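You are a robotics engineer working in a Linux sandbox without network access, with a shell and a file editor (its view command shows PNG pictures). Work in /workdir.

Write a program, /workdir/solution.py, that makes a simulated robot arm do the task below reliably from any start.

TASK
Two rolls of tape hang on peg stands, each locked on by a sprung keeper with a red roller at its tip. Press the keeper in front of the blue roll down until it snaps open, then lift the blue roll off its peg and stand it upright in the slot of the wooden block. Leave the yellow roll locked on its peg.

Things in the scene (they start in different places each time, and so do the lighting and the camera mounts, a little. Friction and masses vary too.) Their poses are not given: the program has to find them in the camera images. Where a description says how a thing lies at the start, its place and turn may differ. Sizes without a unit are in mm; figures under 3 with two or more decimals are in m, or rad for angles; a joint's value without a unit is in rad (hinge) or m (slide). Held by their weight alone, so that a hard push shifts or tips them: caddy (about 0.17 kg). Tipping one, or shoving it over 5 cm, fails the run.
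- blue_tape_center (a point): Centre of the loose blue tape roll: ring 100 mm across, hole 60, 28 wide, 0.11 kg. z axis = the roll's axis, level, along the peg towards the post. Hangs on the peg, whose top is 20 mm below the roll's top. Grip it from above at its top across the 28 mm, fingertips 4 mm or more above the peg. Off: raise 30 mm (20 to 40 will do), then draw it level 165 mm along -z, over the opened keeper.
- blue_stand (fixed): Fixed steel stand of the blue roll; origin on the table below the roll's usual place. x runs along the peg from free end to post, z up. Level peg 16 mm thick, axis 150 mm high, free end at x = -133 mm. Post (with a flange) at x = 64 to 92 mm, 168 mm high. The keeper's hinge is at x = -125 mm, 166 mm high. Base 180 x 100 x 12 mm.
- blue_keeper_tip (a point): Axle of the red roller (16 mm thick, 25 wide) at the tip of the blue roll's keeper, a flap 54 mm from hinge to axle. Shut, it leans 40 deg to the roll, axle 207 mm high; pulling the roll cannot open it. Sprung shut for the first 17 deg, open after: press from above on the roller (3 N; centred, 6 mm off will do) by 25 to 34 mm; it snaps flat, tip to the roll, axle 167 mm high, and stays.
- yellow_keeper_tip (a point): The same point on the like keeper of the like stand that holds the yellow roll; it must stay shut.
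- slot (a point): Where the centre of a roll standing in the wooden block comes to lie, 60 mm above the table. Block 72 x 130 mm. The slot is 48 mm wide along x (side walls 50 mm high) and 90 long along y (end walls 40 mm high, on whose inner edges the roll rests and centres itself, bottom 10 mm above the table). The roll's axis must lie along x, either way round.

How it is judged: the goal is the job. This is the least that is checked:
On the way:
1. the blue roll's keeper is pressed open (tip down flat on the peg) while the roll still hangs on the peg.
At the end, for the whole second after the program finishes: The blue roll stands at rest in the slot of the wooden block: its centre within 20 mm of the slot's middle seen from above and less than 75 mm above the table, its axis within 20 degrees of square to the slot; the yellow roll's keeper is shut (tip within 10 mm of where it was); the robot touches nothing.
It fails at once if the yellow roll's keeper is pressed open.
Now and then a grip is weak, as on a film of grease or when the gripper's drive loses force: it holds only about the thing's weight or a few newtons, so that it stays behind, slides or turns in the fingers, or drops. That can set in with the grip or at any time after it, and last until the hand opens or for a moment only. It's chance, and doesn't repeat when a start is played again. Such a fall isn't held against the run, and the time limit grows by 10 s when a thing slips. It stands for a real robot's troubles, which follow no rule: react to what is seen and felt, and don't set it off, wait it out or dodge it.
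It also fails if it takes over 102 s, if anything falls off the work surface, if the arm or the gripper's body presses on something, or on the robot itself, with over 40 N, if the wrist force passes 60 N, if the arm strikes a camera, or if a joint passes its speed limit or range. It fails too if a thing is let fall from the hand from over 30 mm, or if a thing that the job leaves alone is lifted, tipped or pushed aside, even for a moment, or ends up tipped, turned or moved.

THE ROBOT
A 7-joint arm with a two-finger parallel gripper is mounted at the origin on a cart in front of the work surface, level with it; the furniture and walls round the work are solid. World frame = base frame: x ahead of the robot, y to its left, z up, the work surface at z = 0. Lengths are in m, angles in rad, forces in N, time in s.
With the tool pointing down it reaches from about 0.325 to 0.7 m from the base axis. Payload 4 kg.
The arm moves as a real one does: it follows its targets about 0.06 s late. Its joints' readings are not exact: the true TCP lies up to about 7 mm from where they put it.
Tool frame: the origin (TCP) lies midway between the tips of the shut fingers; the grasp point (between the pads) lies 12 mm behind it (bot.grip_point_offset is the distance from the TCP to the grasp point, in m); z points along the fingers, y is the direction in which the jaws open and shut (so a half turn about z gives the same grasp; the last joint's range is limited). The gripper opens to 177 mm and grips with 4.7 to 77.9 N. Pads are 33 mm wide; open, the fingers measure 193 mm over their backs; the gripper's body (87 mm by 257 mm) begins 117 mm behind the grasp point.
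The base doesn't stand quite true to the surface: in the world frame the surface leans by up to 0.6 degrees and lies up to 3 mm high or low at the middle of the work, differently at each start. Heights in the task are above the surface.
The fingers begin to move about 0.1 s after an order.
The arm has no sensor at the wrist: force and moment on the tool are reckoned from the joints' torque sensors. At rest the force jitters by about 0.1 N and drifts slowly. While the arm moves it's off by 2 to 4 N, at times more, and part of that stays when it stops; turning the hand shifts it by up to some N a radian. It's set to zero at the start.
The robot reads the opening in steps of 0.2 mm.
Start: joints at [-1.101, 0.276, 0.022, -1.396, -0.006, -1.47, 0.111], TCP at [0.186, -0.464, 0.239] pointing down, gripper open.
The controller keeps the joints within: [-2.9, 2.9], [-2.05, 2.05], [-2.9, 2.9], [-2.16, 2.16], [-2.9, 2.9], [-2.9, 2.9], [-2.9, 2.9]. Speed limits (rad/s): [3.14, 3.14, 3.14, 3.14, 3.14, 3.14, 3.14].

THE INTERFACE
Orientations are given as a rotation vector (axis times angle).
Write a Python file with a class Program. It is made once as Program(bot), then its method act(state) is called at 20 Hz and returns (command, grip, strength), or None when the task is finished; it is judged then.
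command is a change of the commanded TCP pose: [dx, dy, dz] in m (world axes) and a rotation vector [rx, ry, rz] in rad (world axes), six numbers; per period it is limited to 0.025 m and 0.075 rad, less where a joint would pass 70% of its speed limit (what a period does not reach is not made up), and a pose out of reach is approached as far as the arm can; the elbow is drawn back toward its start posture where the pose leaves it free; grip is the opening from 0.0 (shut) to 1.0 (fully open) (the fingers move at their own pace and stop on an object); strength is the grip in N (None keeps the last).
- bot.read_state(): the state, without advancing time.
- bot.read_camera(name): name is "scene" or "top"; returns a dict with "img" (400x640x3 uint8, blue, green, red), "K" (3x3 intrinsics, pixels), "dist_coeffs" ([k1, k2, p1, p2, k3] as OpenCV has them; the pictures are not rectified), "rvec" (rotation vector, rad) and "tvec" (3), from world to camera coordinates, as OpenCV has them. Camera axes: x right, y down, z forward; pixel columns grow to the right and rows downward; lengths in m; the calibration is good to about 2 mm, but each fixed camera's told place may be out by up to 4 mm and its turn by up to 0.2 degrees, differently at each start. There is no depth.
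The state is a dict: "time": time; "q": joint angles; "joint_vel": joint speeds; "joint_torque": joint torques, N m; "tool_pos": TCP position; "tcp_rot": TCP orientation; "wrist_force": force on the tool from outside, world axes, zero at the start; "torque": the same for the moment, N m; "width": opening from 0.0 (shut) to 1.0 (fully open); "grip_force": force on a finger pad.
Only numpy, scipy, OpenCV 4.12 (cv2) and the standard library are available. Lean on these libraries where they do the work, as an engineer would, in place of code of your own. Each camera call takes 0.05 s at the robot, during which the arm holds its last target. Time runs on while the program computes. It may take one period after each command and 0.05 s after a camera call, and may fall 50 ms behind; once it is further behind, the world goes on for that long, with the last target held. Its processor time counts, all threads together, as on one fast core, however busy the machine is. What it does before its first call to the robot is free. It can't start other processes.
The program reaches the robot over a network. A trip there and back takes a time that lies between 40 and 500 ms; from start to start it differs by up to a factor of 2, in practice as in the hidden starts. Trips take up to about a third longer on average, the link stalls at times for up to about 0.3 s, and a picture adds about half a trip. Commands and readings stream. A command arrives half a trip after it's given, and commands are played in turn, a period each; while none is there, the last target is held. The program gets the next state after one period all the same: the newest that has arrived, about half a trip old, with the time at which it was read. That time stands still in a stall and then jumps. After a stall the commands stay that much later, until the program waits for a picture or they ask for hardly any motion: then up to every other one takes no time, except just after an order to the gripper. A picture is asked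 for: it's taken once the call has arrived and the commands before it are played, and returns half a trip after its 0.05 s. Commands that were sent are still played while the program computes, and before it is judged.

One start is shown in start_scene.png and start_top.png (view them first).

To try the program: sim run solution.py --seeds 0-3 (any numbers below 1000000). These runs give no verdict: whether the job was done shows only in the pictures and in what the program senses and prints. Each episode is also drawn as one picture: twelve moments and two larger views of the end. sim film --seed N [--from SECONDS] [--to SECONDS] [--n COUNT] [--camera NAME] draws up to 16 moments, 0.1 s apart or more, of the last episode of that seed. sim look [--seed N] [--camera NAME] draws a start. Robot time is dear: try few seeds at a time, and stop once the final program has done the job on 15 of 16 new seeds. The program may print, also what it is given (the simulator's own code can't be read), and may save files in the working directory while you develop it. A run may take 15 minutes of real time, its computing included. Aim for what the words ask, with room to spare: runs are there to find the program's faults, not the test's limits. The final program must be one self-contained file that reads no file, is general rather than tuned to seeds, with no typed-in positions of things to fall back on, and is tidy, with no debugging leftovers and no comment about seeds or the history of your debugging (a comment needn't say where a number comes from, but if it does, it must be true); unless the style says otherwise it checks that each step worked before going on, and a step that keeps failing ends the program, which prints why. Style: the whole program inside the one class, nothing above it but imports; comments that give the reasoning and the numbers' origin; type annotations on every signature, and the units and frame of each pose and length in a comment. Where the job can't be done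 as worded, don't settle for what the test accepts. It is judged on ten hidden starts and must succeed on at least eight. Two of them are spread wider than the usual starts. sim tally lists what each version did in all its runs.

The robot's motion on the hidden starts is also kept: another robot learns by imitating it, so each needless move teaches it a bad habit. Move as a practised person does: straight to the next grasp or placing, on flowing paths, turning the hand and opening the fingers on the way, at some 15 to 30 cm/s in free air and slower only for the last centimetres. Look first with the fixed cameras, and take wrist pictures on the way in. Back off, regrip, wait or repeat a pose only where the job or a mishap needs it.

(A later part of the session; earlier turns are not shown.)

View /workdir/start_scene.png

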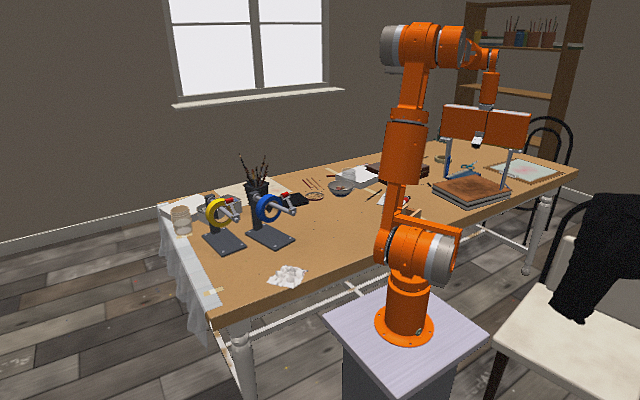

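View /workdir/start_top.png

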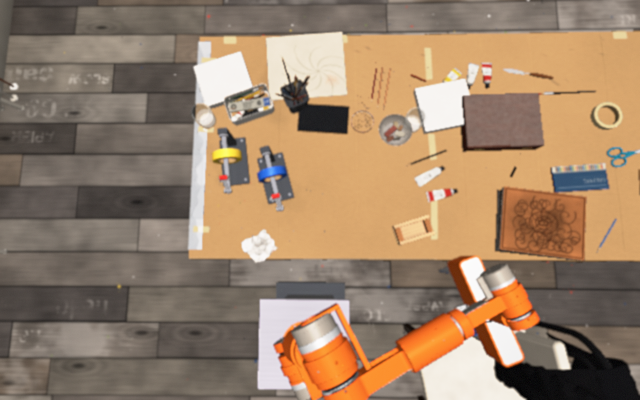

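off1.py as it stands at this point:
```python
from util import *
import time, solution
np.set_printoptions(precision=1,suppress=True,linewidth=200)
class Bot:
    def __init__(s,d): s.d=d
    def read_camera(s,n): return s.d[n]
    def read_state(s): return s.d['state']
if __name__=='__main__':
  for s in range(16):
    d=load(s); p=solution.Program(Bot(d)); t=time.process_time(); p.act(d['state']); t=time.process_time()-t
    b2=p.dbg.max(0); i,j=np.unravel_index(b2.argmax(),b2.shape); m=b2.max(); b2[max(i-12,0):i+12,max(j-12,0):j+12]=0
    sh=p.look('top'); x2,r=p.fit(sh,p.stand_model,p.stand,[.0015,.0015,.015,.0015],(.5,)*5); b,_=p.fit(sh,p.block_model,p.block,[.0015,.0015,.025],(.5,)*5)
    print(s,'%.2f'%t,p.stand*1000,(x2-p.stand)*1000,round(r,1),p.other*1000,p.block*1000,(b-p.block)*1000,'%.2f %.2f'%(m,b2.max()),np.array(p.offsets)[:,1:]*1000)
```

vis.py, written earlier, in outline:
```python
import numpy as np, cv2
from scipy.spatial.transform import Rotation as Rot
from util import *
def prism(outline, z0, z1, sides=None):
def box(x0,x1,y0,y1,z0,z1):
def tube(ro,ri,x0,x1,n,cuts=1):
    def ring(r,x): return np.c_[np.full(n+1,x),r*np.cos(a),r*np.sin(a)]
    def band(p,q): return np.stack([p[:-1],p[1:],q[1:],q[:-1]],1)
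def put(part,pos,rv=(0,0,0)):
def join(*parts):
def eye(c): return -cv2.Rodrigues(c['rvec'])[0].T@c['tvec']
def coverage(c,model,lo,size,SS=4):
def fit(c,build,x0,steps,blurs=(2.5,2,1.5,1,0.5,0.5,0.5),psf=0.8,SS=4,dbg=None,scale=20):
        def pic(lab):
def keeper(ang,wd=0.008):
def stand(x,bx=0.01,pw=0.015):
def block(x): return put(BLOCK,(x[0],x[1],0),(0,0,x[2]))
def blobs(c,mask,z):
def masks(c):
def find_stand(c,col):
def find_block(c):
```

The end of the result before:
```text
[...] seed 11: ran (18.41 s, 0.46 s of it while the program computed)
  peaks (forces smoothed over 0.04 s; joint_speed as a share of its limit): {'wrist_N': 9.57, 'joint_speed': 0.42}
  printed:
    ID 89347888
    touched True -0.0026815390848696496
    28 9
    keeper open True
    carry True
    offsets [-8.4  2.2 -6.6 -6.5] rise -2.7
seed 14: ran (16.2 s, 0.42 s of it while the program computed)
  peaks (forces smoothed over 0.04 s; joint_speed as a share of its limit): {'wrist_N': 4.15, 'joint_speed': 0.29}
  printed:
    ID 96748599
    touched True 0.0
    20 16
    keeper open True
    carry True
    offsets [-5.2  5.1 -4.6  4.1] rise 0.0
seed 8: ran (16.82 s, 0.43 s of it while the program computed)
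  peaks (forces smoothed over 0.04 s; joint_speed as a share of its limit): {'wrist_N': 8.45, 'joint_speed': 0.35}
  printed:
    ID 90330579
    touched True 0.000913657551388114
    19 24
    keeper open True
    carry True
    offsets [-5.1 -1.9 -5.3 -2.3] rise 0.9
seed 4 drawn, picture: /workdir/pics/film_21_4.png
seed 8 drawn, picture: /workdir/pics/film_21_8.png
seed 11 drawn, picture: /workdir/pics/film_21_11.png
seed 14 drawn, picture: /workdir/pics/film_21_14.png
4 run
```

```bash
cd /workdir; cat > show.py <<'E'
from off1 import *
from vis import sheet
import sys
D=[]
for s in sys.argv[1:]:
    r=pickle.load(open(f'data/r{s}.pkl','rb')); p=solution.Program(None); p.stand=r['stand']
    for c,sh,st,i in r['shots']:
        if c=='scene':
            uv=proj(sh,[p.on_stand(-.071,.167),p.on_stand(-.09,.207)]); im=crop(sh['img'],uv[0],30,7)
            for q in uv: cv2.circle(im,tuple(((q-uv[0].astype(int)+30.5)*7).astype(int)),3,(0,255,0),-1)
            D.append(im); break
    sh=r['shots'][-1][1]; D.append(crop(sh['img'],proj(sh,np.r_[r['block'][:2],.05])[0],52,4))
sheet(D,'pics/z.png',1,4)
E
python3 show.py 4 11 14 8
cat > lg.py <<'E'
import pickle,sys,numpy as np
np.set_printoptions(precision=1,suppress=True,linewidth=200)
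r=pickle.load(open(f'data/r{sys.argv[1]}.pkl','rb')); a,b,k=map(float,sys.argv[2:5])
for i,(ph,s,p,o) in enumerate(r['log']):
    if a<=s['time']<=b and i%k==0: print(i,ph,'%.2f'%s['time'],s['tool_pos']*1000,p[:3]*1000,s['wrist_force'],'%.1f %.1f'%(s['width']*177,s['grip_force']),'q7 %.2f'%s['q'][6])
E
python3 lg.py 11 0 30 2
```

View /workdir/pics/z.png

View /workdir/pics/film_21_11.png

```text
0 open_keeper/move 0.00 [ 188.4 -462.4  236.8] [ 188.5 -462.1  236.9] [0. 0. 0.] 177.0 0.0 q7 0.11
2 open_keeper/move 1.11 [ 188.4 -462.4  236.9] [ 190.4 -458.3  236.9] [-0.1 -0.6  0.2] 177.0 0.0 q7 0.11
4 open_keeper/move 1.18 [ 188.4 -462.4  236.9] [ 196.6 -445.7  237.1] [-0.  -0.7  0.2] 177.0 0.0 q7 0.11
6 open_keeper/move 1.30 [ 188.4 -462.4  236.9] [ 207.  -424.4  237.3] [ 0.1 -0.5  0.2] 177.0 0.0 q7 0.11
8 open_keeper/move 1.41 [ 188.4 -462.4  236.9] [ 219.3 -399.6  237.6] [ 0.  -0.5  0.1] 177.0 0.0 q7 0.11
10 open_keeper/move 1.52 [ 188.4 -462.4  236.9] [ 231.6 -374.4  237.9] [-0.  -0.5  0.3] 177.0 0.0 q7 0.11
12 open_keeper/move 1.62 [ 188.4 -462.3  237.2] [ 243.9 -349.3  238.2] [-0.5 -2.4  0.8] 176.8 0.0 q7 0.11
14 open_keeper/move 1.68 [ 187.7 -460.9  237.8] [ 256.3 -324.2  238.5] [-0.5 -0.4  0.7] 168.9 0.0 q7 0.11
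16 open_keeper/move 1.77 [ 186.8 -454.6  238.2] [ 268.6 -299.   238.8] [-1.1 -2.3  2.3] 153.8 0.0 q7 0.10
18 open_keeper/move 1.83 [ 191.7 -443.8  238.6] [ 281.  -273.9  239.1] [ 0.2  0.4 -0.6] 140.6 0.0 q7 0.09
20 open_keeper/move 2.01 [ 217.4 -400.7  239.4] [ 293.3 -248.8  239.4] [-0.4 -2.1 -0.8] 105.9 0.0 q7 0.05
22 open_keeper/move 2.08 [ 227.6 -381.3  239.8] [ 305.7 -223.6  239.7] [-0.1  0.6  3.1] 90.9 0.0 q7 0.03
24 open_keeper/move 2.16 [ 236.4 -362.5  240.1] [ 318.  -198.5  240. ] [ 0.3 -2.   0.6] 76.0 0.0 q7 0.01
26 open_keeper/move 2.31 [ 248.1 -332.   240.6] [ 330.3 -173.4  240.3] [-3.6 -4.2  0.4] 46.1 0.0 q7 -0.02
28 open_keeper/move 2.42 [ 261.2 -303.7  241.2] [ 342.7 -148.2  240.6] [ 1.  -0.9  2.1] 24.4 0.0 q7 -0.03
30 open_keeper/move 2.52 [ 276.  -279.   241.6] [ 355.  -123.1  240.9] [ 1.3 -0.   0.3] 5.5 0.0 q7 -0.05
32 open_keeper/move 2.61 [ 287.9 -256.5  241.7] [367.4 -98.  241.2] [ 2.  -0.2  1.9] 0.7 0.0 q7 -0.06
34 open_keeper/move 2.63 [ 290.8 -250.5  241.8] [379.7 -72.8 241.5] [-0.8 -1.  -0.4] 0.6 0.0 q7 -0.06
36 open_keeper/move 2.81 [ 312.2 -207.2  242.4] [392.  -47.7 241.8] [ 2.  -0.7  1.4] 0.6 0.0 q7 -0.07
38 open_keeper/move 2.89 [ 322.7 -186.3  242.7] [404.4 -22.6 242.1] [ 0.8 -0.7  2.6] 0.6 0.0 q7 -0.08
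40 open_keeper/move 3.02 [ 338.4 -154.9  243.1] [416.7   2.5 242.4] [ 0.1 -0.7  3. ] 0.6 0.0 q7 -0.08
42 open_keeper/move 3.06 [ 343.7 -144.5  243.2] [429.1  27.7 242.7] [ 1.8 -1.1  0.1] 0.6 0.0 q7 -0.09
44 open_keeper/move 3.22 [ 361.1 -104.1  242.9] [441.4  52.8 243. ] [ 0.9 -2.1  0. ] 0.6 0.0 q7 -0.09
46 open_keeper/move 3.25 [365.2 -95.5 243. ] [453.8  77.9 243.3] [ 1.8 -1.7  0.3] 0.6 0.0 q7 -0.10
48 open_keeper/move 3.40 [383.8 -57.  243.4] [466.1 103.1 243.6] [ 1.8 -0.1  1. ] 0.6 0.0 q7 -0.10
50 open_keeper/move 3.48 [394.1 -36.1 243.7] [478.4 128.2 243.9] [ 0.6 -0.3  0.6] 0.6 0.0 q7 -0.11
52 open_keeper/move 3.62 [410.5  -2.7 244.2] [490.8 153.3 243.9] [ 1.3 -1.8  0.8] 0.6 0.0 q7 -0.12
54 open_keeper/move 3.72 [422.8  22.3 244.5] [502.9 178.1 243.1] [-0.2  0.4  0.6] 0.6 0.0 q7 -0.13
56 open_keeper/move 3.72 [422.8  22.3 244.5] [513.2 199.1 241.6] [-0.2  0.4  0.6] 0.6 0.0 q7 -0.13
58 open_keeper/move 3.72 [422.8  22.3 244.5] [519.2 211.3 240.4] [-0.2  0.4  0.6] 0.6 0.0 q7 -0.13
60 open_keeper/move 3.93 [449.4  74.2 245.3] [521.1 215.  240. ] [ 2.6 -0.4  0.6] 0.6 0.0 q7 -0.16
62 open_keeper/hold 4.10 [468.4 114.2 245.3] [521.2 215.2 240. ] [5.1 3.7 1.4] 0.6 0.0 q7 -0.19
64 open_keeper/press 4.22 [467.9 113.7 246. ] [518.8 215.5 240.8] [1.8 0.3 0.1] 0.6 0.0 q7 -0.19
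66 open_keeper/press 5.28 [519.2 211.7 241.7] [518.5 219.2 236.3] [1.5 1.  1. ] 0.6 0.0 q7 -0.31
68 open_keeper/press 5.38 [519.2 211.8 241.7] [518.4 220.8 231.3] [0.7 1.4 1.1] 0.6 0.0 q7 -0.31
70 open_keeper/press 5.47 [519.  212.2 241.6] [518.4 221.4 226.3] [0.6 0.2 1. ] 0.6 0.0 q7 -0.31
72 open_keeper/press 5.58 [518.8 212.7 241.6] [518.4 221.7 221.3] [0.7 0.2 0.9] 0.6 0.0 q7 -0.31
74 open_keeper/press 5.67 [518.7 212.8 241.6] [518.4 221.8 216.3] [1.2 0.2 1.4] 0.6 0.0 q7 -0.31
76 open_keeper/press 5.78 [516.3 216.7 240.3] [518.4 221.9 211.3] [0.6 0.1 2.1] 0.6 0.0 q7 -0.31
78 open_keeper/press 5.87 [517.1 221.8 237.7] [518.4 221.9 206.3] [ 3.3 -1.1  1.7] 0.6 0.0 q7 -0.31
80 open_keeper/press 5.98 [518.3 225.3 232.5] [518.4 221.9 201.3] [1.  1.4 1.3] 0.6 0.0 q7 -0.31
82 open_keeper/press 6.08 [518.8 223.8 228.4] [518.4 221.9 196.3] [0.1 1.7 1.7] 0.6 0.0 q7 -0.31
84 open_keeper/press 6.16 [519.  222.4 223.7] [518.4 221.9 191.3] [1.1 0.4 2.1] 0.6 0.0 q7 -0.31
86 open_keeper/press 6.23 [518.8 222.3 219.8] [518.4 221.9 186.4] [2.8 0.7 1.6] 0.6 0.0 q7 -0.32
88 open_keeper/press 6.36 [518.4 222.8 213.3] [518.4 221.9 185. ] [1.5 1.  1.4] 0.6 0.0 q7 -0.32
90 open_keeper/press 6.47 [517.9 223.  210.2] [518.4 221.9 183.3] [1.7 1.2 5.4] 0.6 1.7 q7 -0.32
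92 take_from_peg/move 6.50 [517.7 223.1 208.7] [518.4 221.9 183.9] [0.2 2.6 4.8] 0.6 1.4 q7 -0.32
94 take_from_peg/move 6.60 [518.4 222.7 203.4] [518.5 221.8 186.9] [1.5 1.  4.1] 0.6 0.8 q7 -0.33
96 take_from_peg/move 6.78 [517.6 223.3 193.2] [521.  220.  192.2] [0.8 1.6 1.2] 0.6 0.0 q7 -0.33
98 take_from_peg/move 6.88 [517.7 223.4 188.3] [529.2 214.3 196.5] [1.4 1.  2.1] 0.6 0.0 q7 -0.34
100 take_from_peg/move 6.97 [517.7 223.4 184.8] [543.  204.5 197.7] [1.3 1.9 0.7] 0.6 0.0 q7 -0.34
102 take_from_peg/move 7.05 [517.8 223.4 184.2] [559.2 193.1 197.4] [0.6 2.5 2.6] 0.6 0.0 q7 -0.34
104 take_from_peg/move 7.18 [517.8 223.4 182.9] [574.2 182.5 196.5] [-0.9  1.1  2.1] 0.6 0.0 q7 -0.34
106 take_from_peg/move 7.27 [517.2 223.2 182.8] [584.7 175.1 193.4] [0.8 2.3 0.9] 9.9 0.1 q7 -0.35
108 take_from_peg/move 7.38 [517.7 223.2 187.6] [589.2 172.  187.5] [ 1.2 -0.6  0.8] 30.1 0.0 q7 -0.35
110 take_from_peg/move 7.48 [520.6 223.6 194.1] [589.9 171.5 179.8] [0.5 0.  0.7] 48.5 0.0 q7 -0.37
112 take_from_peg/move 7.56 [529.6 221.2 196.7] [589.9 171.5 172.1] [0.1 2.  1.9] 51.2 0.0 q7 -0.38
114 take_from_peg/move 7.68 [548.2 207.9 197.1] [589.9 171.5 165.9] [0.2 1.5 1.3] 52.0 0.0 q7 -0.42
116 take_from_peg/move 7.78 [563.4 197.1 196.4] [589.9 171.5 162.7] [1.6 0.  1.4] 52.0 0.0 q7 -0.45
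118 take_from_peg/move 7.88 [579.3 182.9 194.3] [589.9 171.5 161.9] [0.9 0.8 1.5] 52.0 0.0 q7 -0.47
120 take_from_peg/hold 7.97 [586.2 174.1 191. ] [589.9 171.5 161.8] [2.9 0.5 0.5] 52.0 0.0 q7 -0.48
122 take_from_peg/hold 8.08 [590.2 172.6 184.9] [589.9 171.5 161.8] [3.2 0.4 2.3] 52.0 0.0 q7 -0.49
124 take_from_peg/hold 8.17 [590.8 173.  178.4] [589.9 171.5 161.8] [ 2.3 -0.2  1.9] 52.0 0.0 q7 -0.49
126 carry/move 9.14 [588.6 172.6 161. ] [588.6 172.4 161.4] [ 0.8 -0.6  1.4] 27.9 10.5 q7 -0.50
128 carry/move 9.24 [588.7 172.9 161. ] [588.6 172.4 164.2] [ 1.  -0.3  0.9] 27.9 10.5 q7 -0.50
130 carry/move 9.34 [588.9 173.1 161.1] [588.6 172.4 170.4] [1.1 0.2 1.1] 27.9 10.5 q7 -0.50
132 carry/move 9.44 [589.  173.1 161.3] [588.4 172.6 178.8] [0.6 0.8 1.4] 27.9 10.5 q7 -0.50
134 carry/move 9.55 [589.1 173.2 161.3] [585.9 174.4 186.3] [0.3 0.6 0.7] 27.9 10.5 q7 -0.50
136 carry/move 9.65 [589.2 173.3 161.4] [578.2 179.9 190.6] [0.9 1.  1.4] 27.9 10.5 q7 -0.50
138 carry/move 9.72 [589.4 173.6 161.7] [565.7 188.9 191.9] [0.6 2.3 1.4] 27.9 10.5 q7 -0.50
140 carry/move 9.85 [590.1 173.6 163.8] [551.2 199.3 191.9] [-0.1  1.3  1.4] 27.9 10.5 q7 -0.50
142 carry/move 9.94 [589.7 173.3 167.9] [536.6 209.8 191.9] [-0.5  0.1 -0. ] 27.9 10.5 q7 -0.51
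144 carry/move 10.02 [589.5 173.2 172.7] [522.  220.3 191.9] [0.7 2.  1.2] 27.9 10.5 q7 -0.51
146 carry/move 10.12 [588.6 173.5 181. ] [507.3 230.8 191.9] [3.3 0.1 0.1] 27.9 10.5 q7 -0.51
148 carry/move 10.25 [582.7 179.2 191. ] [492.7 241.3 191.9] [4.4 2.2 1.3] 27.7 18.0 q7 -0.50
150 carry/move 10.34 [570.6 186.7 193.5] [478.1 251.7 191.9] [ 1.6  2.1 -0.4] 27.7 18.0 q7 -0.48
152 carry/move 10.43 [558.3 195.9 193.4] [463.1 260.2 191.9] [1.8 0.3 0.3] 27.7 18.0 q7 -0.46
154 carry/move 10.53 [545.3 205.1 193.8] [446.7 260.7 191.8] [ 2.2 -0.5  2. ] 27.7 18.0 q7 -0.44
156 carry/move 10.61 [535.5 210.9 194.9] [428.9 249.2 191.3] [2.8 1.1 2.5] 27.7 18.0 q7 -0.42
158 carry/move 10.73 [517.1 224.5 194.8] [411.4 229.3 190.2] [ 2.  -0.6  0.6] 27.7 18.0 q7 -0.38
160 carry/move 10.85 [497.7 240.4 193.7] [396.3 206.  188.8] [ 1.6 -2.1  0.5] 27.7 18.0 q7 -0.35
162 carry/move 10.94 [484.  250.5 193.4] [384.7 180.9 187.4] [ 2.7 -1.   0.5] 27.7 18.0 q7 -0.32
164 carry/move 11.04 [469.5 259.4 193.2] [377.2 154.3 185.9] [1.9 0.7 1.2] 27.7 18.0 q7 -0.30
166 carry/move 11.07 [464.3 262.  193.1] [374.  126.8 184.5] [3.  1.5 1.3] 27.7 18.0 q7 -0.29
168 carry/move 11.25 [434.7 257.  192.5] [374.8  99.1 183.1] [ 2.   1.8 -1.2] 27.7 18.0 q7 -0.30
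170 carry/move 11.32 [421.3 244.2 192.1] [379.   71.6 181.6] [4.4 1.4 0.6] 27.7 18.0 q7 -0.34
172 carry/move 11.45 [400.7 217.  191. ] [385.7  44.6 180.2] [1.3 1.  1.1] 27.7 18.0 q7 -0.43
174 carry/move 11.53 [389.6 196.4 190. ] [394.3  18.  178.7] [ 1.5  0.9 -2.1] 27.7 18.0 q7 -0.50
176 carry/move 11.62 [379.8 172.  188.8] [404.1  -8.2 177.3] [1.8 0.6 0.6] 27.7 18.0 q7 -0.59
178 carry/move 11.69 [375.5 154.  187.8] [414.5 -34.2 175.9] [1.5 1.2 0.9] 27.7 18.0 q7 -0.66
180 carry/move 11.78 [372.8 128.9 186.6] [424.9 -60.1 174.4] [0.8 2.5 2.4] 27.7 18.0 q7 -0.76
182 carry/move 11.95 [376.3  83.1 184.2] [434.9 -86.2 173. ] [1.7 1.6 0.1] 27.7 18.0 q7 -0.97
184 carry/move 12.05 [381.2  55.6 182.5] [ 443.9 -112.6  171.5] [-1.2  2.3 -0.6] 27.7 18.0 q7 -1.10
186 carry/move 12.15 [388.   28.9 180.7] [ 451.3 -139.5  170.1] [0.3 2.7 1.2] 27.7 18.0 q7 -1.24
188 carry/move 12.22 [395.1   9.4 179.7] [ 456.2 -166.9  168.5] [1.6 2.2 1.1] 27.7 18.0 q7 -1.33
190 carry/move 12.33 [406.2 -18.4 178.2] [ 458.1 -194.5  166.9] [1.5 0.7 0.9] 27.7 18.0 q7 -1.47
192 carry/move 12.42 [415.3 -39.7 177. ] [ 457.  -219.5  164.4] [-0.3  2.6 -1.1] 27.7 18.0 q7 -1.57
194 carry/move 12.47 [421.9 -54.6 176.2] [ 454.8 -236.4  159.5] [-1.4  2.2  0. ] 27.7 18.0 q7 -1.64
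196 carry/move 12.64 [441.  -98.1 173.9] [ 453.6 -243.1  151.8] [ 1.2  1.9 -1. ] 27.7 18.0 q7 -1.83
198 carry/move 12.73 [ 448.2 -123.3  172.7] [ 453.4 -244.   143.5] [ 1.6  2.1 -0.1] 27.7 18.0 q7 -1.93
200 carry/move 12.83 [ 454.2 -151.3  171.3] [ 453.4 -244.   136.8] [0.  1.5 0.6] 27.7 18.0 q7 -2.04
202 carry/move 12.94 [ 458.1 -180.9  169.7] [ 453.4 -244.   131.4] [ 1.2  1.2 -0.6] 27.7 18.0 q7 -2.16
204 carry/move 13.04 [ 458.  -208.   167.7] [ 453.4 -244.   126.4] [ 1.5  3.6 -0.1] 27.7 18.0 q7 -2.26
206 carry/move 13.11 [ 455.5 -224.7  165.6] [ 453.4 -244.   121.4] [0.2 0.2 0.7] 27.7 18.0 q7 -2.32
208 carry/move 13.23 [ 452.8 -240.4  158.9] [ 453.4 -244.   116.4] [-1.3  2.2 -0.9] 27.7 18.0 q7 -2.38
210 carry/move 13.33 [ 454.7 -243.8  151.2] [ 453.4 -244.   111.4] [ 0.7  1.2 -0.2] 27.7 18.0 q7 -2.39
212 carry/move 13.43 [ 454.8 -242.9  143. ] [ 453.4 -244.   106.4] [ 2.5  3.  -0.9] 27.7 18.0 q7 -2.39
214 carry/move 13.54 [ 454.5 -242.7  136.5] [ 453.4 -244.   101.6] [-0.   2.3  1.3] 27.7 18.0 q7 -2.39
216 carry/move 13.64 [ 454.7 -243.1  131. ] [ 453.4 -244.    98. ] [ 0.9  0.8 -0.3] 27.7 18.0 q7 -2.39
218 carry/move 13.74 [ 454.5 -243.3  125.7] [ 453.4 -244.    96.3] [ 0.7  1.6 -1.2] 27.7 18.0 q7 -2.39
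220 carry/move 13.81 [ 454.4 -243.4  122.2] [ 453.4 -244.    96. ] [-1.8  2.3  1. ] 27.7 18.0 q7 -2.39
222 carry/settle 13.94 [ 454.3 -243.5  115.4] [ 453.4 -244.    95.9] [0.4 2.3 1.5] 27.7 18.0 q7 -2.39
224 carry/settle 14.04 [ 454.2 -243.5  110.4] [ 453.4 -244.    95.9] [1.  2.3 0.6] 27.7 18.0 q7 -2.38
226 carry/settle 14.15 [ 454.2 -243.6  105. ] [ 453.4 -244.    95.9] [0.4 1.4 1. ] 27.7 18.0 q7 -2.38
228 carry/settle 14.22 [ 454.1 -243.5  101.9] [ 453.4 -244.    95.9] [-0.6  3.   1.6] 27.7 18.0 q7 -2.38
230 carry/settle 14.34 [ 454.2 -243.8   98. ] [ 453.4 -244.    95.9] [0.3 1.9 0.5] 27.7 18.0 q7 -2.38
232 withdraw/hold 14.45 [ 454.3 -243.9   97. ] [ 453.4 -244.    95.9] [-0.4  0.2  2.2] 27.7 18.0 q7 -2.38
234 withdraw/hold 14.54 [ 454.3 -244.    96.8] [ 453.4 -244.    95.9] [ 0.  -0.3  4.2] 27.7 18.0 q7 -2.38
236 withdraw/move 14.64 [ 454.4 -244.    96.7] [ 453.4 -244.    96.8] [-0.   0.6  7.1] 27.7 18.0 q7 -2.38
238 withdraw/move 14.72 [ 454.4 -244.    96.6] [ 453.4 -244.   101.4] [0.3 0.6 9.3] 27.7 18.0 q7 -2.38
240 withdraw/move 14.77 [ 454.4 -244.    96.5] [ 453.4 -244.   111.8] [ 0.5  0.6 10.3] 27.7 18.0 q7 -2.38
242 withdraw/move 14.90 [ 454.4 -244.    96.4] [ 453.4 -244.   125.9] [ 0.2  1.4 12.5] 27.7 18.0 q7 -2.38
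244 withdraw/move 15.03 [ 454.4 -244.    96.4] [ 453.4 -245.4  140.7] [ 0.2  1.3 12.9] 27.7 18.0 q7 -2.38
246 withdraw/move 15.14 [ 453.3 -242.9   95. ] [ 453.4 -253.5  154.3] [1.1 1.9 2.9] 37.3 0.0 q7 -2.37
248 withdraw/move 15.24 [ 452.6 -242.5   94.8] [ 453.4 -271.4  166.1] [0.9 2.1 1.1] 49.8 0.0 q7 -2.37
250 withdraw/move 15.33 [ 453.6 -243.1   96. ] [ 453.4 -296.   176.7] [0.6 1.8 0.8] 51.8 0.0 q7 -2.37
252 withdraw/move 15.43 [ 452.3 -242.7  101.6] [ 453.4 -322.   187.1] [-0.4  0.5 -1.1] 52.0 0.0 q7 -2.37
254 withdraw/move 15.54 [ 453.1 -243.1  115.5] [ 453.4 -347.9  197.5] [ 0.3  1.9 -0.4] 52.0 0.0 q7 -2.37
256 withdraw/move 15.63 [ 453.9 -243.5  129.4] [ 453.4 -371.3  206.9] [ 1.3  1.6 -0.4] 52.0 0.0 q7 -2.37
258 withdraw/move 15.74 [ 454.6 -244.4  145.4] [ 453.4 -387.   213.1] [ 2.5  1.8 -0.9] 52.0 0.0 q7 -2.37
260 withdraw/move 15.85 [ 454.1 -256.   160.8] [ 453.4 -393.2  215.6] [-0.6  3.   2.6] 52.0 0.0 q7 -2.39
262 withdraw/move 15.93 [ 454.6 -273.6  171.6] [ 453.4 -394.   215.9] [ 1.   3.7 -0.3] 52.0 0.0 q7 -2.42
```

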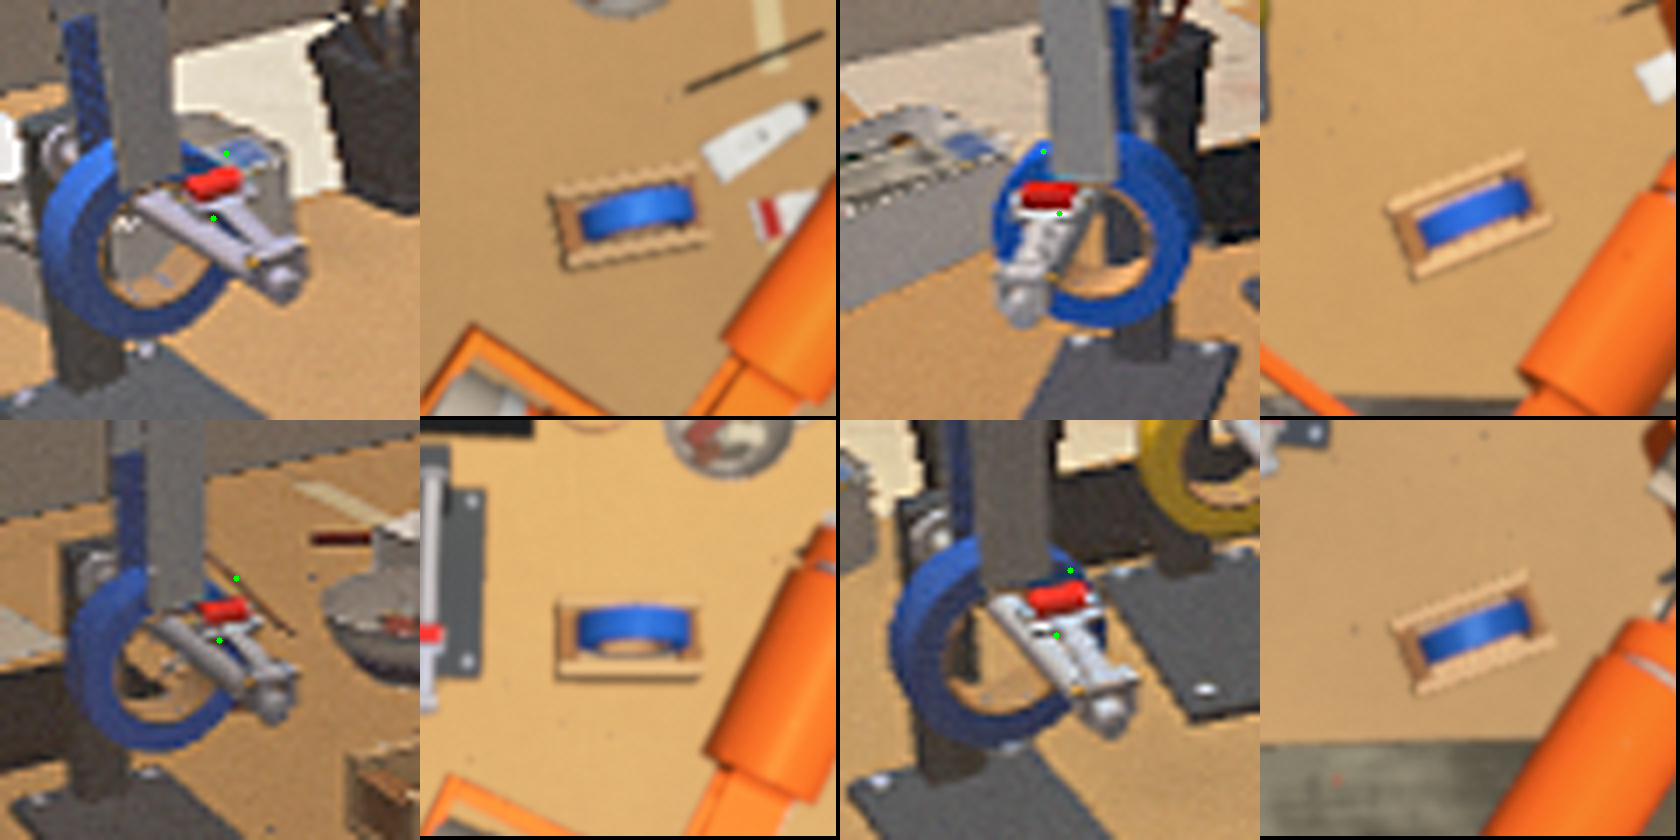

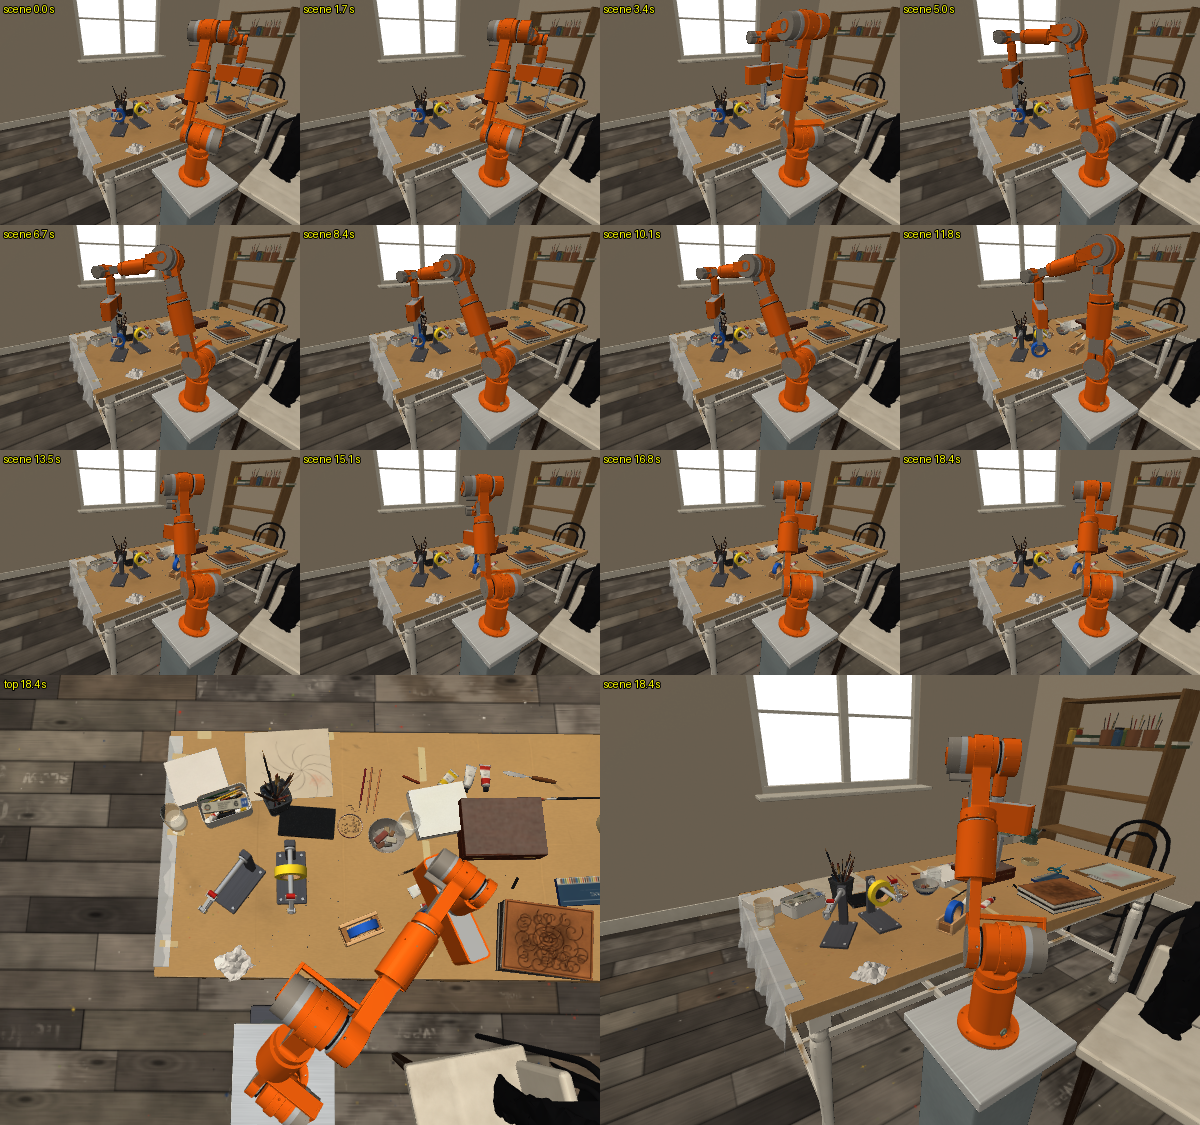

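```bash
cd /workdir; cat > tri.py <<'E'
from off1 import *
from vis import sheet
def red(c,P,r=9):
    uv=proj(c,P)[0]; m=np.argwhere(solution.Program.colour_mask(c,'red'))[:,::-1]; m=m[np.linalg.norm(m-uv,axis=1)<r]
    return m.mean(0) if len(m)>4 else None
def tri(a,P):
    A=np.zeros((3,3));b=np.zeros(3)
    for n in('top','scene'):
        c=a[n]; uv=red(c,P)
        if uv is None: return None
        o=-cv2.Rodrigues(c['rvec'])[0].T@c['tvec']; d=back(c,uv,0.2)[0]-o; d/=np.linalg.norm(d); M=np.eye(3)-np.outer(d,d); A+=M; b+=M@o
    return np.linalg.solve(A,b)
log,pics=pickle.load(open('data/e1_96747459.pkl','rb'))
P=np.array([.53,-.047,.195]); D=[]
for a in pics:
    t=tri(a,P); print(a['tag'],None if t is None else t*1000, red(a['scene'],P))
    D.append(crop(a['scene']['img'],proj(a['scene'],P)[0]+[0,8],22,9))
sheet(D,'pics/z.png',1,5)
E
python3 tri.py; python3 lg.py 14 4 8 1; sim film --seed 14 --from 4.5 --to 9 --n 8 --camera scene
```

View /workdir/pics/z.png

```text
start [520.4 -46.1 211.2] [323.  186.2]
mid [520.4 -46.1 211.2] [323.  186.2]
hover None [323.  186.2]
pressed None [318.4 192. ]
overroll None [320.7 191.7]
grip None [320.6 191.7]
off None [320.9 191.8]
overslot [538.4 -47.1 183.8] [320.8 191.9]
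end [538.2 -47.2 184.2] [320.9 191.8]
50 open_keeper/press 4.28 [528.1 -55.6 241.7] [529.4 -52.5 238.7] [0.4 1.6 0.9] 0.6 0.0 q7 1.70
51 open_keeper/press 4.33 [528.2 -55.1 241.7] [529.8 -51.7 236.2] [0.4 1.3 0.6] 0.6 0.0 q7 1.70
52 open_keeper/press 4.41 [528.3 -54.6 241.7] [530.  -51.1 233.7] [ 0.5  0.3 -0.7] 0.6 0.0 q7 1.70
53 open_keeper/press 4.46 [528.3 -54.3 241.7] [530.1 -50.8 231.2] [1.3 0.2 0.4] 0.6 0.0 q7 1.70
54 open_keeper/press 4.50 [528.3 -54.1 241.7] [530.2 -50.6 228.7] [0.7 0.2 1.1] 0.6 0.0 q7 1.70
55 open_keeper/press 4.55 [528.2 -53.9 241.6] [530.3 -50.4 226.2] [0.1 1.2 0.5] 0.6 0.0 q7 1.70
56 open_keeper/press 4.62 [528.3 -53.7 241.6] [530.3 -50.4 223.7] [0.3 0.8 0.1] 0.6 0.0 q7 1.70
57 open_keeper/press 4.67 [528.3 -53.6 241.6] [530.3 -50.3 221.2] [0.2 0.9 0.6] 0.6 0.0 q7 1.70
58 open_keeper/press 4.70 [528.3 -53.6 241.6] [530.3 -50.3 218.7] [0.1 0.6 0.2] 0.6 0.0 q7 1.70
59 open_keeper/press 4.75 [528.3 -53.6 241.6] [530.4 -50.2 216.2] [0.2 0.9 0.3] 0.6 0.0 q7 1.70
60 open_keeper/press 4.82 [528.2 -53.6 241.3] [530.4 -50.2 213.7] [ 0.9  0.4 -0. ] 0.6 0.0 q7 1.70
61 open_keeper/press 4.87 [527.9 -53.3 240.3] [530.4 -50.2 211.2] [ 0.   1.3 -1.1] 0.6 0.0 q7 1.71
62 open_keeper/press 4.92 [528.7 -52.6 239.3] [530.4 -50.2 208.7] [ 0.8  1.5 -0.2] 0.6 0.0 q7 1.71
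63 open_keeper/press 4.97 [530.2 -51.2 237.1] [530.4 -50.2 206.2] [-1.2  1.8  0.6] 0.6 0.0 q7 1.71
64 open_keeper/press 5.01 [531.3 -49.8 234.9] [530.4 -50.2 203.7] [-1.2  0.3  0.5] 0.6 0.0 q7 1.71
65 open_keeper/press 5.06 [531.7 -48.1 232.3] [530.4 -50.2 201.2] [-0.9  0.9  2. ] 0.6 0.0 q7 1.71
66 open_keeper/press 5.10 [531.9 -46.5 229.9] [530.4 -50.2 198.7] [-0.8  0.5 -1.2] 0.6 0.0 q7 1.71
67 open_keeper/press 5.15 [531.9 -44.9 227.1] [530.4 -50.2 196.2] [ 1.3 -0.1 -1.9] 0.6 0.0 q7 1.71
68 open_keeper/press 5.20 [531.8 -43.8 224.5] [530.4 -50.2 193.7] [ 1.3  0.8 -1.1] 0.6 0.0 q7 1.71
69 open_keeper/press 5.21 [531.8 -43.7 224. ] [530.4 -50.2 191.2] [ 0.1  2.6 -0.9] 0.6 0.0 q7 1.71
70 open_keeper/press 5.24 [531.7 -43.9 222.3] [530.4 -50.2 188.7] [-0.4  1.3  0.1] 0.6 0.0 q7 1.71
71 open_keeper/press 5.29 [531.4 -45.  219.7] [530.4 -50.2 186.4] [ 0.7  1.6 -0.1] 0.6 0.0 q7 1.71
72 open_keeper/press 5.42 [531.1 -47.  213.6] [530.4 -50.2 186. ] [-0.4  1.3  3.7] 0.6 1.8 q7 1.70
73 take_from_peg/move 5.42 [531.2 -46.9 213.3] [530.4 -50.2 186.1] [-0.4  1.7  3.8] 0.6 1.7 q7 1.70
74 take_from_peg/move 5.47 [530.3 -46.8 210.9] [530.4 -50.2 186.5] [ 0.5 -0.5  3.2] 0.6 1.3 q7 1.70
75 take_from_peg/move 5.55 [532.4 -47.  207.4] [530.4 -50.2 187.6] [ 2.  -1.3  0.7] 0.6 1.4 q7 1.70
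76 take_from_peg/move 5.60 [531.3 -46.9 204.3] [530.6 -50.2 189.5] [-0.7  2.2 -3.2] 0.6 0.3 q7 1.70
77 take_from_peg/move 5.67 [530.6 -47.1 199.9] [531.4 -50.2 192.1] [ 0.6  1.  -0.4] 0.6 0.0 q7 1.70
78 take_from_peg/move 5.72 [530.6 -47.3 197.4] [533.6 -50.4 194.8] [ 2.3  1.2 -1. ] 0.6 0.0 q7 1.70
79 take_from_peg/move 5.76 [530.4 -47.4 195.9] [537.6 -50.6 197.3] [ 0.9  0.2 -0.2] 0.6 0.0 q7 1.70
80 take_from_peg/move 5.81 [530.6 -47.7 194.1] [543.6 -50.9 199.1] [-0.5  0.2  0.3] 0.6 0.0 q7 1.70
81 take_from_peg/move 5.87 [530.7 -48.  191.3] [551.4 -51.4 200.1] [0.5 0.5 0.3] 0.6 0.0 q7 1.70
82 take_from_peg/move 5.92 [530.6 -48.3 188.8] [560.5 -51.9 200.4] [0.1 0.4 0.4] 0.6 0.0 q7 1.70
83 take_from_peg/move 5.97 [530.5 -48.5 186.5] [570.3 -52.4 200.3] [ 1.8 -0.   0.1] 0.6 0.0 q7 1.69
84 take_from_peg/move 6.02 [530.3 -48.8 185.5] [580.2 -53.  200.1] [-0.1 -1.1  0.8] 0.6 0.0 q7 1.69
85 take_from_peg/move 6.05 [530.3 -49.1 185.5] [589.8 -53.5 199.8] [ 0.9 -1.4  1.2] 0.6 0.0 q7 1.69
86 take_from_peg/move 6.10 [530.1 -48.9 185.5] [598.4 -54.  199.1] [0.3 0.1 0.8] 1.8 0.0 q7 1.69
87 take_from_peg/move 6.17 [528.1 -48.6 185.8] [605.5 -54.4 197.8] [-5.6  0.6  2.1] 11.4 1.0 q7 1.69
88 take_from_peg/move 6.22 [528.3 -48.4 186.7] [610.8 -54.7 195.8] [-0.5  1.9  2.7] 20.6 1.7 q7 1.69
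89 take_from_peg/move 6.26 [529.4 -48.2 188.5] [614.1 -54.9 193.1] [-1.4  2.1 -1.8] 28.5 0.0 q7 1.69
90 take_from_peg/move 6.31 [530.6 -47.9 191.4] [615.8 -55.  189.8] [-2.3  0.5 -0.1] 38.4 0.0 q7 1.69
91 take_from_peg/move 6.36 [533.6 -47.6 194.6] [616.5 -55.  186. ] [-2.7 -0.  -2.1] 46.8 0.0 q7 1.69
92 take_from_peg/move 6.41 [538.1 -47.1 197.2] [616.6 -55.  182. ] [-1.2  1.6 -0. ] 50.3 0.0 q7 1.69
93 take_from_peg/move 6.46 [544.4 -47.  199. ] [616.6 -55.  178.1] [-2.9  2.  -1.3] 51.4 0.0 q7 1.69
94 take_from_peg/move 6.51 [552.4 -47.  200. ] [616.6 -55.  174.3] [-0.5 -0.6 -1.2] 51.8 0.0 q7 1.69
95 take_from_peg/move 6.56 [561.6 -47.2 200.1] [616.6 -55.  171. ] [-1.4 -0.6 -2.1] 52.0 0.0 q7 1.69
96 take_from_peg/move 6.62 [573.  -47.7 199.8] [616.6 -55.  168.3] [-0.1  2.1 -0.3] 52.0 0.0 q7 1.69
97 take_from_peg/move 6.67 [583.1 -48.1 199.3] [616.6 -55.  166.4] [-0.6  2.9  0.4] 52.0 0.0 q7 1.69
98 take_from_peg/move 6.72 [593.7 -48.5 198.7] [616.6 -55.  165.3] [-0.3 -0.2 -3.1] 52.0 0.0 q7 1.69
99 take_from_peg/move 6.77 [602.  -49.1 197.7] [616.6 -55.  164.7] [ 0.4  2.8 -0.8] 52.0 0.0 q7 1.69
100 take_from_peg/move 6.82 [608.5 -49.9 196. ] [616.6 -55.  164.5] [-1.  -0.6 -2.7] 52.0 0.0 q7 1.70
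101 take_from_peg/move 6.87 [613.1 -50.9 193.7] [616.6 -55.  164.5] [-0.6  0.6 -1.2] 52.0 0.0 q7 1.70
102 take_from_peg/hold 6.88 [614.1 -51.3 192.8] [616.6 -55.  164.5] [-0.1  1.5  0. ] 52.0 0.0 q7 1.70
103 take_from_peg/hold 6.93 [615.  -52.4 189.8] [616.6 -55.  164.5] [-1.4 -0.3 -0.3] 52.0 0.0 q7 1.70
104 take_from_peg/hold 7.01 [617.6 -51.7 186. ] [616.6 -55.  164.5] [-2.2  1.1 -0.6] 52.0 0.0 q7 1.70
105 take_from_peg/hold 7.06 [618.6 -51.7 182.7] [616.6 -55.  164.5] [-1.5  0.5 -2.2] 52.0 0.0 q7 1.70
106 take_from_peg/hold 7.12 [618.2 -52.3 177.4] [616.6 -55.  164.5] [-0.4 -0.3 -0.1] 52.0 0.0 q7 1.70
107 carry/move 7.17 [617.9 -52.6 173.6] [616.7 -52.5 164.3] [0.5 1.3 0.4] 52.0 0.0 q7 1.70
picture: /workdir/pics/part_0_14.png
```

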